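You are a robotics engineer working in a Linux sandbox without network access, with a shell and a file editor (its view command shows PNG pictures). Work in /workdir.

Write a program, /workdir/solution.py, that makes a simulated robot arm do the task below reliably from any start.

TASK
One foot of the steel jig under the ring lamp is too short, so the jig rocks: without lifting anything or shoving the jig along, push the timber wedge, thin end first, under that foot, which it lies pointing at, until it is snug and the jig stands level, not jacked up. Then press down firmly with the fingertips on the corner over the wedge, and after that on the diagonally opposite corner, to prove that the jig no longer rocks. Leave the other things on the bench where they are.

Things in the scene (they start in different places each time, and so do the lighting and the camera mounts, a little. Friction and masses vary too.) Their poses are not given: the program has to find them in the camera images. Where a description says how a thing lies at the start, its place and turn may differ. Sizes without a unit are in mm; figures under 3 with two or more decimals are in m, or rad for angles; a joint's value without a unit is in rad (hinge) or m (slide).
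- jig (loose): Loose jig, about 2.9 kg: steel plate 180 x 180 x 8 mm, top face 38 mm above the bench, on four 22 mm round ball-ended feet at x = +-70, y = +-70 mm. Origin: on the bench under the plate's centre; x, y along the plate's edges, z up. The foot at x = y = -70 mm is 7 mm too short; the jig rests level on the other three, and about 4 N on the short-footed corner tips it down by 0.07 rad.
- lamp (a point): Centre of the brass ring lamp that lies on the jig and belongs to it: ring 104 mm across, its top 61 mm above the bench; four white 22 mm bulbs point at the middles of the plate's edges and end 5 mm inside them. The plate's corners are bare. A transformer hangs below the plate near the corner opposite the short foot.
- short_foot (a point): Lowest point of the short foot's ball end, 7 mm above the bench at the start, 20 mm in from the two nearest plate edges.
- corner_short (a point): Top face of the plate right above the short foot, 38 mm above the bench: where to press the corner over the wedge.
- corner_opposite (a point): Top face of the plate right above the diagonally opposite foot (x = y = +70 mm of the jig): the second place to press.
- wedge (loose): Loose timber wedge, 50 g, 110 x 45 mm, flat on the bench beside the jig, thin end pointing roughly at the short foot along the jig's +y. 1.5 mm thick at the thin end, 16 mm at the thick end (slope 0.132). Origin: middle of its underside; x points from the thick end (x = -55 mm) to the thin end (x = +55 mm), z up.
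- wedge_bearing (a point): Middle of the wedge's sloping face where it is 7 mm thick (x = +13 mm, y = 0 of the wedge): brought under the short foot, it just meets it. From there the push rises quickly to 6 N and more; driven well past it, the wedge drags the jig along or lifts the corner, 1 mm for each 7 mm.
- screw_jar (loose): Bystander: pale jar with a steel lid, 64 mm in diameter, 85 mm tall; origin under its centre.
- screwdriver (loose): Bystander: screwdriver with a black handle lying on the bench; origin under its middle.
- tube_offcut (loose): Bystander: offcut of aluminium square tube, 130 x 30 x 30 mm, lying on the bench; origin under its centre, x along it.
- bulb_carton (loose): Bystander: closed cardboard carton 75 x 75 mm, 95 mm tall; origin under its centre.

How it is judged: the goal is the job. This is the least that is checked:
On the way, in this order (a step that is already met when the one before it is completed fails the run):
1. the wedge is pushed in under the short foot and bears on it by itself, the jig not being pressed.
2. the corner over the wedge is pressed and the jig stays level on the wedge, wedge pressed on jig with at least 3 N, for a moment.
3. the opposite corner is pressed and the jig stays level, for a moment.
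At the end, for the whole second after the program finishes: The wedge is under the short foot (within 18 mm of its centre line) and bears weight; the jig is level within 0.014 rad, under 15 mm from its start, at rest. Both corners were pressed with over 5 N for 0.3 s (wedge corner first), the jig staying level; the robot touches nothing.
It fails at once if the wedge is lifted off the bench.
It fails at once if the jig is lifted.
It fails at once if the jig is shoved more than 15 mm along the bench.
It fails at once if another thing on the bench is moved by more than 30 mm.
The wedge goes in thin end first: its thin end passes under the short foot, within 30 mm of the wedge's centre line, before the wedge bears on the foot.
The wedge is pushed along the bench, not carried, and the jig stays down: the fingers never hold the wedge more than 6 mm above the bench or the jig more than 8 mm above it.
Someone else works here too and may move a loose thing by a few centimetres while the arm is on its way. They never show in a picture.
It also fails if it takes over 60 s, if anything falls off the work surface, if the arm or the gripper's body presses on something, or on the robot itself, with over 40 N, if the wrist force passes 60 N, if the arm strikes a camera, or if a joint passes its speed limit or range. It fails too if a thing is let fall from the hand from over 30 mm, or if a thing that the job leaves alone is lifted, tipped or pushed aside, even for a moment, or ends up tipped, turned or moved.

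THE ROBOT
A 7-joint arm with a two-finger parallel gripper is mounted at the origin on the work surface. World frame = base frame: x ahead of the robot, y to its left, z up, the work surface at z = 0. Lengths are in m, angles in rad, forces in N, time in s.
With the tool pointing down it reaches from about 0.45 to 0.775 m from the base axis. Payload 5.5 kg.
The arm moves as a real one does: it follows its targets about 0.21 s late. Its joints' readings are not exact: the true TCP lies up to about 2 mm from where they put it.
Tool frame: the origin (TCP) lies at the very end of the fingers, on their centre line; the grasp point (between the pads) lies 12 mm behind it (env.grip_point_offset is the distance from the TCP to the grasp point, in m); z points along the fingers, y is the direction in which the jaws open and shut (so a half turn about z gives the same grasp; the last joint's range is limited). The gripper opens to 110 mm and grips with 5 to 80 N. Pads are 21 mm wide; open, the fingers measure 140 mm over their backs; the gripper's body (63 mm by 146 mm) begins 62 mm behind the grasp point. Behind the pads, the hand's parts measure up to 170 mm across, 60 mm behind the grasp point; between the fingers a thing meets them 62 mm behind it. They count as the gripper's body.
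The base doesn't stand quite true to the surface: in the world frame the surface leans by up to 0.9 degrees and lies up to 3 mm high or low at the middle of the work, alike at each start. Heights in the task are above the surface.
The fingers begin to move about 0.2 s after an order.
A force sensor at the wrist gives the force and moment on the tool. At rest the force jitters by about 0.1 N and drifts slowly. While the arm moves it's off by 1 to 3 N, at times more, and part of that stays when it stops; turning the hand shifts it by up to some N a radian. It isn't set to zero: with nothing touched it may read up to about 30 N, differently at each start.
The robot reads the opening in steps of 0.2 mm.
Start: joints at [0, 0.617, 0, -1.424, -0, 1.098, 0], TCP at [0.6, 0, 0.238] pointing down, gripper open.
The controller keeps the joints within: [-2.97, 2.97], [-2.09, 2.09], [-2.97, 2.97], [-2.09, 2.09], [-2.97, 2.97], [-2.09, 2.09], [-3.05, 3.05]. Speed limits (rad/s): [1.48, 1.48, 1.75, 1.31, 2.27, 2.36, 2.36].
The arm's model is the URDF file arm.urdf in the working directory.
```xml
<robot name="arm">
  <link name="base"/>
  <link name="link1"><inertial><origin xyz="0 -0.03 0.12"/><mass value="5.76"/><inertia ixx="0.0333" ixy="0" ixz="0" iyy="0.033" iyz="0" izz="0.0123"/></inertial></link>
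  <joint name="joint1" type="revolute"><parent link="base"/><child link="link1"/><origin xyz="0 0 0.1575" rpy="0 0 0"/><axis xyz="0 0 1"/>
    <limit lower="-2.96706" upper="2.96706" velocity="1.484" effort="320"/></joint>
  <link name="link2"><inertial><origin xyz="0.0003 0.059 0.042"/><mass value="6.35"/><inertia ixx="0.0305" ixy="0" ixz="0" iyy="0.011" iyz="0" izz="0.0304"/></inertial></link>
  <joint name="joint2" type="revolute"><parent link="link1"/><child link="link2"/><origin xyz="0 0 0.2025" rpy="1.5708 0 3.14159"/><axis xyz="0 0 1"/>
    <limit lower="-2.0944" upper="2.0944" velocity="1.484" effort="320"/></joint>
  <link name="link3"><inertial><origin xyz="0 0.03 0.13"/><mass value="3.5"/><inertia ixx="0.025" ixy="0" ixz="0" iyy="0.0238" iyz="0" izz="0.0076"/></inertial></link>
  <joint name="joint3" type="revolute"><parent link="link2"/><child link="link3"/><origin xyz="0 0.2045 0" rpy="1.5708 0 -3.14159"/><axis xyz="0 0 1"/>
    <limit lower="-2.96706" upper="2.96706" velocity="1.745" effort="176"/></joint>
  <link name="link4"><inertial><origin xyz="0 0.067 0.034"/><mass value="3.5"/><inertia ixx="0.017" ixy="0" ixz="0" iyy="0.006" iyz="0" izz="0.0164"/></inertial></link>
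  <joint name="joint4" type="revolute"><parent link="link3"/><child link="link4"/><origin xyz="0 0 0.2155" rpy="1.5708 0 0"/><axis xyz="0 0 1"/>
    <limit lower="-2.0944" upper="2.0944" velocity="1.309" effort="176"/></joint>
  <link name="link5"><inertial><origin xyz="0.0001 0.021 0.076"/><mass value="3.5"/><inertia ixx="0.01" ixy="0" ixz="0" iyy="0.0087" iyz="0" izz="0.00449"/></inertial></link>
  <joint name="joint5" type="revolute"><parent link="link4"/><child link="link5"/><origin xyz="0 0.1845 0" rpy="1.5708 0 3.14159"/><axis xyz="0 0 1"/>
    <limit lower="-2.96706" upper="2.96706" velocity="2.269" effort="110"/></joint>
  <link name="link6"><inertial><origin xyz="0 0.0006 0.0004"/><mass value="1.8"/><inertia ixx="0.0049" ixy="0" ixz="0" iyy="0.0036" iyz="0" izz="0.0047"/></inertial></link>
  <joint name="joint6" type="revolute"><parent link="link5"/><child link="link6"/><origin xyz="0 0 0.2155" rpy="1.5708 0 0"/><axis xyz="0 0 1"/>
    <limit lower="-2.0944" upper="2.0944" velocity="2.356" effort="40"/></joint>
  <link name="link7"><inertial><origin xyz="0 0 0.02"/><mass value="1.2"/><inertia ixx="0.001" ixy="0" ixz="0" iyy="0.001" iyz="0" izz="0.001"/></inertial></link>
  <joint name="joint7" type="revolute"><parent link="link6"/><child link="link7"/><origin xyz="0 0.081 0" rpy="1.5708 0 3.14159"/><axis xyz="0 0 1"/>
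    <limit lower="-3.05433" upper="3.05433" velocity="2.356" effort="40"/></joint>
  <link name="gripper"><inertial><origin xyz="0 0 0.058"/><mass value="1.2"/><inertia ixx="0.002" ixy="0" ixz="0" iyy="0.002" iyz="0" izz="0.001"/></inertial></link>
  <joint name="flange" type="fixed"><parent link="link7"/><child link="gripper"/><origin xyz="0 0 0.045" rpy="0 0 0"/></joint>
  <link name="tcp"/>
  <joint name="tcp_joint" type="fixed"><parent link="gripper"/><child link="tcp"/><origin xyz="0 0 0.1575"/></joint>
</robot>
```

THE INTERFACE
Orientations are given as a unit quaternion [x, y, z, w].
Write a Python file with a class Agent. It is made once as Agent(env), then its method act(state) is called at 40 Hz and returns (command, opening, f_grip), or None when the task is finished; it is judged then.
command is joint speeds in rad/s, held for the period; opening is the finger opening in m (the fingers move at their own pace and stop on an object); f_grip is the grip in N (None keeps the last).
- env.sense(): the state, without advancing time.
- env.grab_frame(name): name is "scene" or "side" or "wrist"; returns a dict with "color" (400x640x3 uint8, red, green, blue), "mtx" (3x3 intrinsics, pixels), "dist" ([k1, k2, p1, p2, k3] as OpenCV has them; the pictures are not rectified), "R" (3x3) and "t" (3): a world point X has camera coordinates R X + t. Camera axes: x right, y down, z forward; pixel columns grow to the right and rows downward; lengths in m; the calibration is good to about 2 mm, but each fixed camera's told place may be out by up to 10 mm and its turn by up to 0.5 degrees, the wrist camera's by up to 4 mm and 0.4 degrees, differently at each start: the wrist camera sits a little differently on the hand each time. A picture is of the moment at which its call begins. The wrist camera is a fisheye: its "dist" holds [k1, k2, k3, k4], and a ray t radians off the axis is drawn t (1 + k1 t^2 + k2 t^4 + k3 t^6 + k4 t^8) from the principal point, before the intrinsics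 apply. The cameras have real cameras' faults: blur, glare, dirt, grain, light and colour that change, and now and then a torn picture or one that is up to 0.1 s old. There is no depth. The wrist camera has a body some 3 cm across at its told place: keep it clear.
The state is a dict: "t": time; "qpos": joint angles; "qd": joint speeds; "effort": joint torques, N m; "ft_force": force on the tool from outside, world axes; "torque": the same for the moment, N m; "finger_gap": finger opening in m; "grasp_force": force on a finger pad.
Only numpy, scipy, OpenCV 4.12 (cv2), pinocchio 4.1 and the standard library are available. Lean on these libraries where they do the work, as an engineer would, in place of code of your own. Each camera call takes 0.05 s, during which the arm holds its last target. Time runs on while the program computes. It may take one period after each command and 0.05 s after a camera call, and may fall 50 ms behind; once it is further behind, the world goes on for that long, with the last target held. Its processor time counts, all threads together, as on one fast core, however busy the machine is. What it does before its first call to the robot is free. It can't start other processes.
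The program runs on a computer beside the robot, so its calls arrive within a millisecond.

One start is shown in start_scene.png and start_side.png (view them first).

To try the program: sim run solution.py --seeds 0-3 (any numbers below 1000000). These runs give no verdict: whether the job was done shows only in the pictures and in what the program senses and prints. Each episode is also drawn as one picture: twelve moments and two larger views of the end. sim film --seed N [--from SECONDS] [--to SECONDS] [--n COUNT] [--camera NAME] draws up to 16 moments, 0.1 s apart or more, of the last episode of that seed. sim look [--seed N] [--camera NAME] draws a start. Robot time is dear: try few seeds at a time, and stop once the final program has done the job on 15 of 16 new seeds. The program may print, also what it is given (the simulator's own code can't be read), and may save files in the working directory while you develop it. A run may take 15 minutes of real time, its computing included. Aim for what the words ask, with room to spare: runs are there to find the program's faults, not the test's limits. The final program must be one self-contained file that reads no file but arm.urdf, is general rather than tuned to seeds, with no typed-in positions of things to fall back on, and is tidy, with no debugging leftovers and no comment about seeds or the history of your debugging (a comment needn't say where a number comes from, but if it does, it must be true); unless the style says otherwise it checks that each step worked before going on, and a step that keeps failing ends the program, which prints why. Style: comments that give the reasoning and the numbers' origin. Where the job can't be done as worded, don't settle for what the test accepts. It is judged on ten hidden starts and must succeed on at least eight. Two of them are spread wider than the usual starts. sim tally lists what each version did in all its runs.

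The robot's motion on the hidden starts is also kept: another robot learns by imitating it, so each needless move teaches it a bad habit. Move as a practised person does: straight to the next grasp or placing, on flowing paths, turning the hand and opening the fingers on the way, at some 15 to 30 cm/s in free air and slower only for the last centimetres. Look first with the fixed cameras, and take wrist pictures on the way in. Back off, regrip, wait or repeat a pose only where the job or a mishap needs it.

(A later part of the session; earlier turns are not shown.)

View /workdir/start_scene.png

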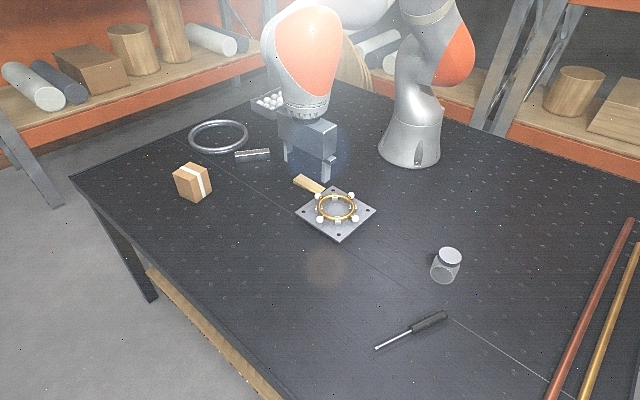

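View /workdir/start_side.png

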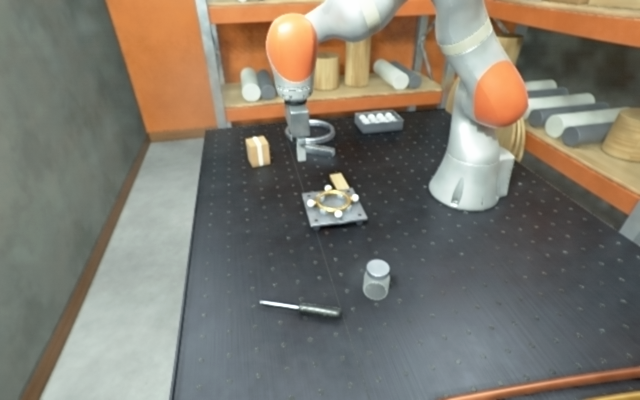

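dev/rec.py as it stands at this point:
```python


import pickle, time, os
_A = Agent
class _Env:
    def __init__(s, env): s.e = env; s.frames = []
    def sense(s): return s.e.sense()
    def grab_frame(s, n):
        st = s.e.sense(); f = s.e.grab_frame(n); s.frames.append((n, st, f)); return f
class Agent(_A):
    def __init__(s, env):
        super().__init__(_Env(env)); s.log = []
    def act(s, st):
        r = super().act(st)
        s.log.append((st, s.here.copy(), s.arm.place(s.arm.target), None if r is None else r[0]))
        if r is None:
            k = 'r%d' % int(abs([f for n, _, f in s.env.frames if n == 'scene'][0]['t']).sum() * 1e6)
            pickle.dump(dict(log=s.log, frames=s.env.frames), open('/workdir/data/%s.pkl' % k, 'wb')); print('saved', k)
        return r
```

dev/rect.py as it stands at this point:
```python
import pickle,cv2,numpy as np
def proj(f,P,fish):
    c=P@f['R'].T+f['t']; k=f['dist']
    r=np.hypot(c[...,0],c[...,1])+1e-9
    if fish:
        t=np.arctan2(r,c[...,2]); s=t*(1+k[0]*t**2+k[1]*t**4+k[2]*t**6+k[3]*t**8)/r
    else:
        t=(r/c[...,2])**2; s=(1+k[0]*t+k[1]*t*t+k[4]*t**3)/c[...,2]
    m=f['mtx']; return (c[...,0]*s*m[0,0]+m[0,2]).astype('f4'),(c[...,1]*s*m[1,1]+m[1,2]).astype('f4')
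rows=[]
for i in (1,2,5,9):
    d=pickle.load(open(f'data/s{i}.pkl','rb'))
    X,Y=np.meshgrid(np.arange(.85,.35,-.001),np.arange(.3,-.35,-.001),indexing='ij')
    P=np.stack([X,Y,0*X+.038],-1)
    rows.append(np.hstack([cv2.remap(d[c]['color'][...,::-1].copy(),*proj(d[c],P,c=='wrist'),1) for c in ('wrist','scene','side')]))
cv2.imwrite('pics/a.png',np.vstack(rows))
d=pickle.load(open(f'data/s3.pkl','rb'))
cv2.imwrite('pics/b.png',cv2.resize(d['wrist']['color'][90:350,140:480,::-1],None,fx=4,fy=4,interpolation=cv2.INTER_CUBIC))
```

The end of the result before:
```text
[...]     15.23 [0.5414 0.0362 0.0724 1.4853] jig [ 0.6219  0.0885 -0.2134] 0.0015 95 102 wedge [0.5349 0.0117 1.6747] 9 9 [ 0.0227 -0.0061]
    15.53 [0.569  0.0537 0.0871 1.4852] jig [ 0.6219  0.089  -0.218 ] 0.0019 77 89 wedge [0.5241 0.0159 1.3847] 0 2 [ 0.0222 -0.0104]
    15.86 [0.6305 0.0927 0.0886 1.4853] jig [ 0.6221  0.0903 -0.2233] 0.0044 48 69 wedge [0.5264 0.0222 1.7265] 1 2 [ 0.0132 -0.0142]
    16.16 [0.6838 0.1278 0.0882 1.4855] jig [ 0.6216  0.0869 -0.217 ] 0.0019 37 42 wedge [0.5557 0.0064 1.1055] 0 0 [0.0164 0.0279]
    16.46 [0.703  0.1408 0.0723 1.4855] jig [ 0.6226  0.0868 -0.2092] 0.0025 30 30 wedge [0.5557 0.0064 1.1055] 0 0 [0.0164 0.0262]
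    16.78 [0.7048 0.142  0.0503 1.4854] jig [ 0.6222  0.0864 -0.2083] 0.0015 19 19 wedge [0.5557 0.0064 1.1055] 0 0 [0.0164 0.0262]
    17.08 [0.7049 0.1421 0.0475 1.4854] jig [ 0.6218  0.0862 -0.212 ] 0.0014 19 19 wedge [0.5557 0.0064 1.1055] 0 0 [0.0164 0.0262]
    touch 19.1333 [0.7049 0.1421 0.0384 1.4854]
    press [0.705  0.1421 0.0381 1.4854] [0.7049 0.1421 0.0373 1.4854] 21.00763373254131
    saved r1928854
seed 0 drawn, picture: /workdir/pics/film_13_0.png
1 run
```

```bash
cd /workdir; cat > dev/plot.py <<'E'
import pickle,sys,cv2,numpy as np
def panel(t,ys,name,W=1800,H=230):
    im=np.full((H,W,3),255,'u1'); ys=np.array(ys).reshape(len(t),-1); lo,hi=ys.min(),ys.max()+1e-9
    X=lambda t_:(60+(t_-t[0])/(t[-1]-t[0])*(W-70)); Y=lambda y:H-15-(y-lo)/(hi-lo)*(H-30)
    for s in np.arange(np.ceil(t[0]),t[-1],1): cv2.line(im,(int(X(s)),0),(int(X(s)),H),(220,)*3); cv2.putText(im,'%g'%s,(int(X(s)),H-2),0,.4,(0,0,0))
    for y in np.linspace(lo,hi,6): cv2.line(im,(60,int(Y(y))),(W,int(Y(y))),(220,)*3); cv2.putText(im,'%.3g'%y,(0,int(Y(y))),0,.4,(0,0,0))
    for k in range(ys.shape[1]): cv2.polylines(im,[np.c_[X(t),Y(ys[:,k])].astype('i4')],0,[(0,0,255),(0,150,0),(255,0,0),(0,0,0)][k%4],1,16)
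    cv2.putText(im,name,(70,14),0,.5,(0,0,0)); return im
if __name__=='__main__':
    L=pickle.load(open('data/%s.pkl'%sys.argv[1],'rb'))['log'][:-1]
    a,b=(float(x) for x in sys.argv[2:4]) if len(sys.argv)>2 else (0,99)
    L=[l for l in L if a<=l[0]['t']<=b]
    t=np.array([l[0]['t'] for l in L]); F=np.array([l[0]['ft_force'] for l in L]); F-=F[0]; p=np.array([l[1] for l in L]); r=np.array([l[2] for l in L])
    Ft=np.c_[-(F[:,0]*np.cos(p[:,3])+F[:,1]*np.sin(p[:,3])),F[:,0]*np.sin(p[:,3])-F[:,1]*np.cos(p[:,3])]
    v=np.gradient(p[:,:3],t,axis=0)
    cv2.imwrite('pics/a.png',np.vstack([panel(t,Ft,'push, lateral'),panel(t,F[:,2],'fz'),panel(t,v,'v'),panel(t,np.c_[p[:,2],r[:,2]],'z'),panel(t,np.c_[p[:,1],r[:,1]],'y'),panel(t,[[l[0]['qd'][6],l[0]['qd'][0],l[0]['qd'][1]] for l in L],'qd7,1,2')]))
E
python dev/plot.py r1928854; python - <<'E'
import pickle,numpy as np,cv2
np.set_printoptions(precision=4,suppress=True,linewidth=200)
d=pickle.load(open('/workdir/data/r1928854.pkl','rb'))
for l in d['log']:
    t=l[0]['t']
    if 7.2<t<9.9 and int(t*40)%3==0: print('%.3f'%t,l[1][1].round(4),l[2][1].round(4),l[0]['ft_force'].round(2))
    if 13.4<t<14.1: print('%.3f'%t,l[1][2].round(5),l[2][2].round(5),l[0]['ft_force'].round(2))
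fr=[f for f in d['frames'] if f[0]=='wrist']
ims=[fr[i][2]['color'][...,::-1] for i in (5,8,11,15,19,23,27,28,35)]
cv2.imwrite('/workdir/pics/b.png',np.vstack([np.hstack(ims[r*3:r*3+3]) for r in range(3)]))
E
```

View /workdir/pics/a.png

View /workdir/pics/b.png

View /workdir/pics/film_13_0.png

```text
7.208 -0.0595 -0.0577 [  4.89  10.9  -18.96]
7.283 -0.0589 -0.0571 [  5.38  10.8  -19.06]
7.358 -0.0583 -0.0565 [  5.23  10.2  -19.19]
7.433 -0.0578 -0.0559 [  5.11   9.94 -19.03]
7.508 -0.0572 -0.0553 [  5.     9.89 -19.14]
7.583 -0.0566 -0.0547 [  5.41   9.26 -19.11]
7.658 -0.0561 -0.0541 [  5.09   8.99 -19.07]
7.733 -0.0555 -0.0535 [  5.05   8.66 -18.98]
7.808 -0.0549 -0.0529 [  5.13   7.88 -19.26]
7.883 -0.0544 -0.0523 [  4.87   7.12 -18.7 ]
7.958 -0.0538 -0.0517 [  4.62   6.85 -18.94]
8.033 -0.0533 -0.0511 [  4.29   6.41 -18.75]
8.108 -0.0527 -0.0505 [  4.36   6.44 -18.43]
8.183 -0.0521 -0.0499 [  3.91   6.27 -18.15]
8.258 -0.0515 -0.0493 [  3.99   6.12 -18.07]
8.333 -0.0509 -0.0487 [  3.51   5.57 -17.91]
8.408 -0.0503 -0.0481 [  3.06   5.84 -17.95]
8.483 -0.0497 -0.0475 [  3.25   5.89 -17.8 ]
8.558 -0.0491 -0.0469 [  3.41   6.18 -17.82]
8.633 -0.0485 -0.0464 [  3.3    5.7  -18.45]
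8.708 -0.0479 -0.0458 [  3.27   5.71 -17.88]
8.783 -0.0473 -0.0452 [  3.6    6.15 -18.11]
8.858 -0.0467 -0.0446 [  3.19   5.99 -18.31]
8.933 -0.0461 -0.044 [  2.77   6.03 -18.02]
9.008 -0.0455 -0.0434 [  3.12   5.96 -17.81]
9.083 -0.0449 -0.0428 [  2.73   5.84 -17.92]
9.158 -0.0443 -0.0422 [  3.38   6.16 -18.03]
9.233 -0.0437 -0.0416 [  3.06   6.12 -17.99]
9.308 -0.0431 -0.041 [  3.27   5.74 -17.93]
9.383 -0.0425 -0.0406 [  3.54   6.31 -18.16]
9.458 -0.0419 -0.0406 [  3.3    6.19 -18.  ]
9.533 -0.0415 -0.0406 [  3.62   6.12 -18.44]
9.608 -0.0412 -0.0406 [  3.51   6.09 -18.02]
9.683 -0.0411 -0.0406 [  3.39   6.02 -18.15]
9.758 -0.041 -0.0406 [  3.23   5.79 -18.02]
9.833 -0.041 -0.0406 [  3.18   5.76 -17.94]
13.408 0.04065 0.03951 [  4.88  10.75 -18.77]
13.433 0.04052 0.03939 [  4.59  11.12 -18.53]
13.458 0.0404 0.03926 [  4.78  11.1  -18.73]
13.483 0.04027 0.03914 [  4.62  11.22 -18.74]
13.508 0.04015 0.03901 [  4.86  11.13 -18.74]
13.533 0.04002 0.03889 [  4.95  11.28 -18.92]
13.558 0.0399 0.03876 [  4.79  10.9  -18.63]
13.583 0.03978 0.03864 [  4.99  11.07 -18.7 ]
13.608 0.03965 0.03864 [  3.93  10.77 -13.93]
13.633 0.03958 0.03864 [ 2.81 10.53 -9.71]
13.658 0.03951 0.03864 [ 1.94 10.23 -6.06]
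13.683 0.03946 0.03864 [ 0.95 10.5  -2.68]
13.708 0.03942 0.03864 [ 0.01 10.13  0.19]
13.733 0.03938 0.03864 [-0.51 10.26  2.62]
13.758 0.03935 0.03864 [-1.23 10.15  4.15]
13.783 0.03932 0.03864 [-1.65 10.31  5.86]
13.808 0.0393 0.03864 [-2.33 10.07  6.97]
13.833 0.03929 0.03864 [-2.59  9.99  7.96]
13.858 0.03928 0.03864 [-2.8   9.82  8.62]
13.883 0.03927 0.03864 [-2.69  9.95  9.22]
13.908 0.03926 0.03864 [-2.95 10.05 10.17]
13.933 0.03925 0.03864 [-3.   10.26 10.51]
13.958 0.03925 0.03864 [-3.49 10.01 10.92]
13.983 0.03924 0.03864 [-3.25  9.98 11.01]
14.008 0.03924 0.03864 [-3.53 10.08 11.19]
14.033 0.03924 0.03864 [-3.49 10.14 11.36]
14.058 0.03923 0.03864 [-3.51 10.03 11.43]
14.083 0.03923 0.03864 [-3.55  9.95 11.59]
```

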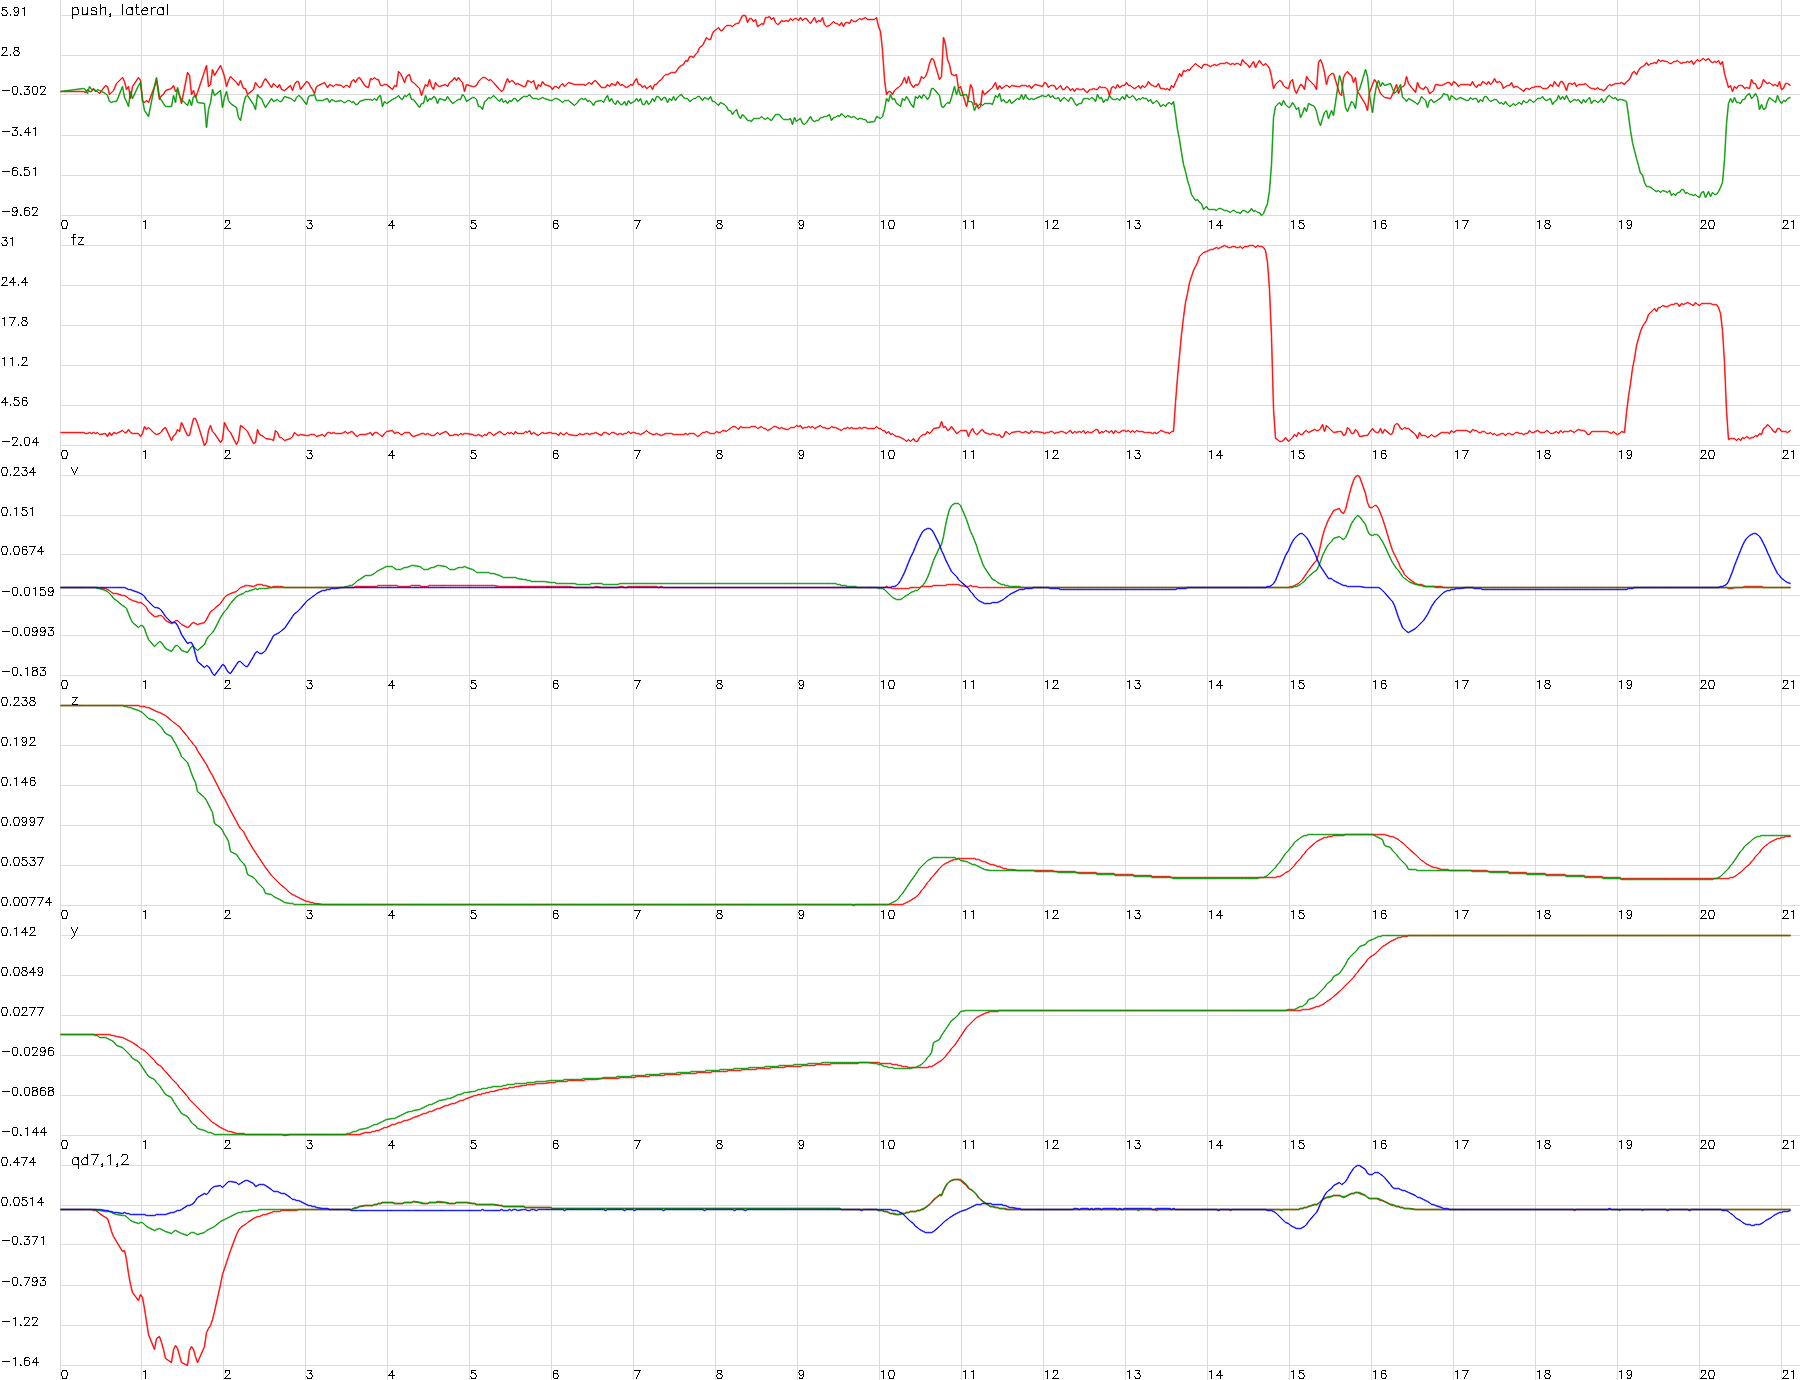

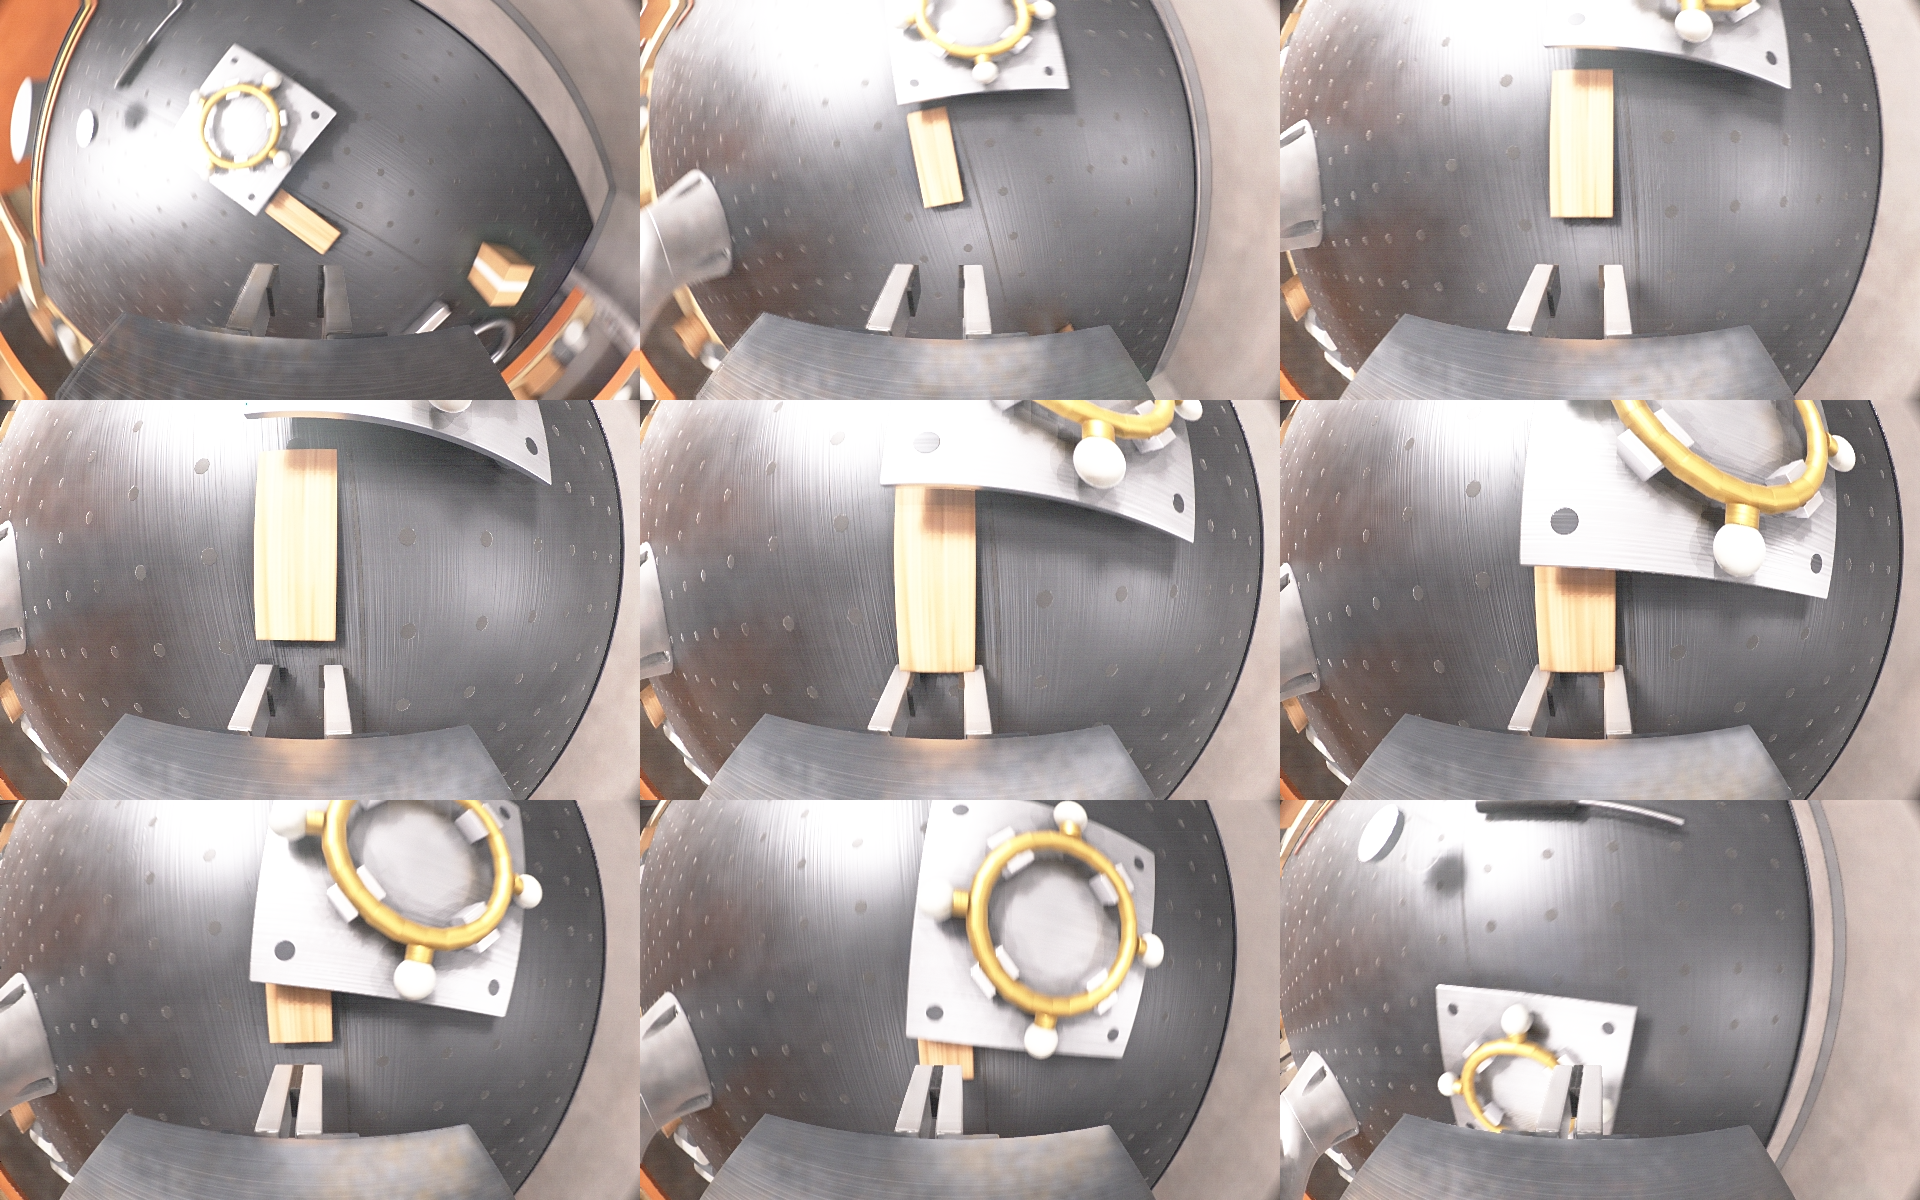

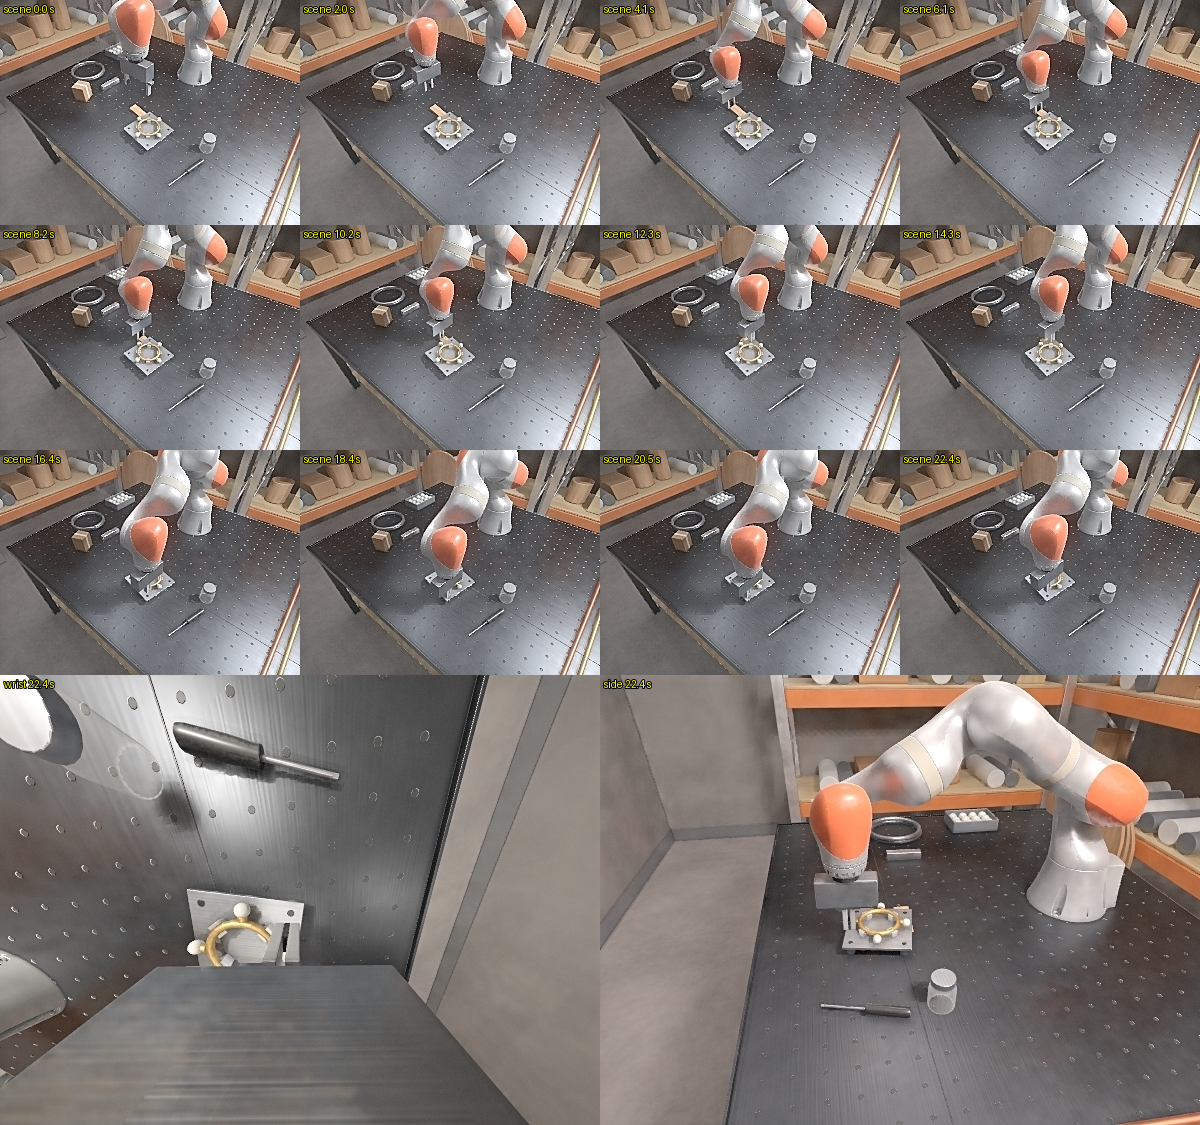

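```bash
cd /workdir; python - <<'E'
import pickle,numpy as np
from scipy.optimize import least_squares
from scipy.signal import lfilter
L=pickle.load(open('data/r1928854.pkl','rb'))['log'][:-1]
t=np.array([l[0]['t'] for l in L]); p=np.array([l[1] for l in L]); r=np.array([l[2] for l in L])
T=np.arange(0,t[-1],.001)
tt=np.c_[t[1:]-.025,t[1:]].ravel(); 
def sim(x,k):
    rr=np.c_[np.r_[r[0,k],r[:-2,k]],r[:-1,k]].ravel()
    u=np.interp(T-x[0],tt,rr)-rr[0]
    for tau in x[1:]:
        a=np.exp(-.001/tau); u=lfilter([1-a],[1,-a],u)
    return np.interp(t,T,u)+rr[0]
s=least_squares(lambda x:np.r_[sim(x,1)-p[:,1],sim(x,0)-p[:,0]],[.03,.12,.05],bounds=(1e-3,1));print(s.x,s.fun.std())
z=sim(s.x,2)
for i in np.where((t>13.5)&(t<14))[0]: print(round(t[i],3),round(z[i]*1e3,3),round(p[i,2]*1e3,3),L[i][0]['ft_force'][2].round(1))
E
```

```text
[0.04408456 0.10465582 0.05323544] 0.00017122996587538362
13.508 40.143 40.15 -18.7
13.533 40.018 40.024 -18.9
13.558 39.893 39.899 -18.6
13.583 39.768 39.775 -18.7
13.608 39.643 39.654 -13.9
13.633 39.518 39.576 -9.7
13.658 39.393 39.514 -6.1
13.683 39.272 39.459 -2.7
13.708 39.162 39.416 0.2
13.733 39.066 39.378 2.6
13.758 38.984 39.347 4.2
13.783 38.917 39.323 5.9
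13.808 38.861 39.304 7.0
13.833 38.816 39.288 8.0
13.858 38.78 39.275 8.6
13.883 38.751 39.266 9.2
13.908 38.727 39.258 10.2
13.933 38.709 39.251 10.5
13.958 38.694 39.247 10.9
13.983 38.682 39.241 11.0
```

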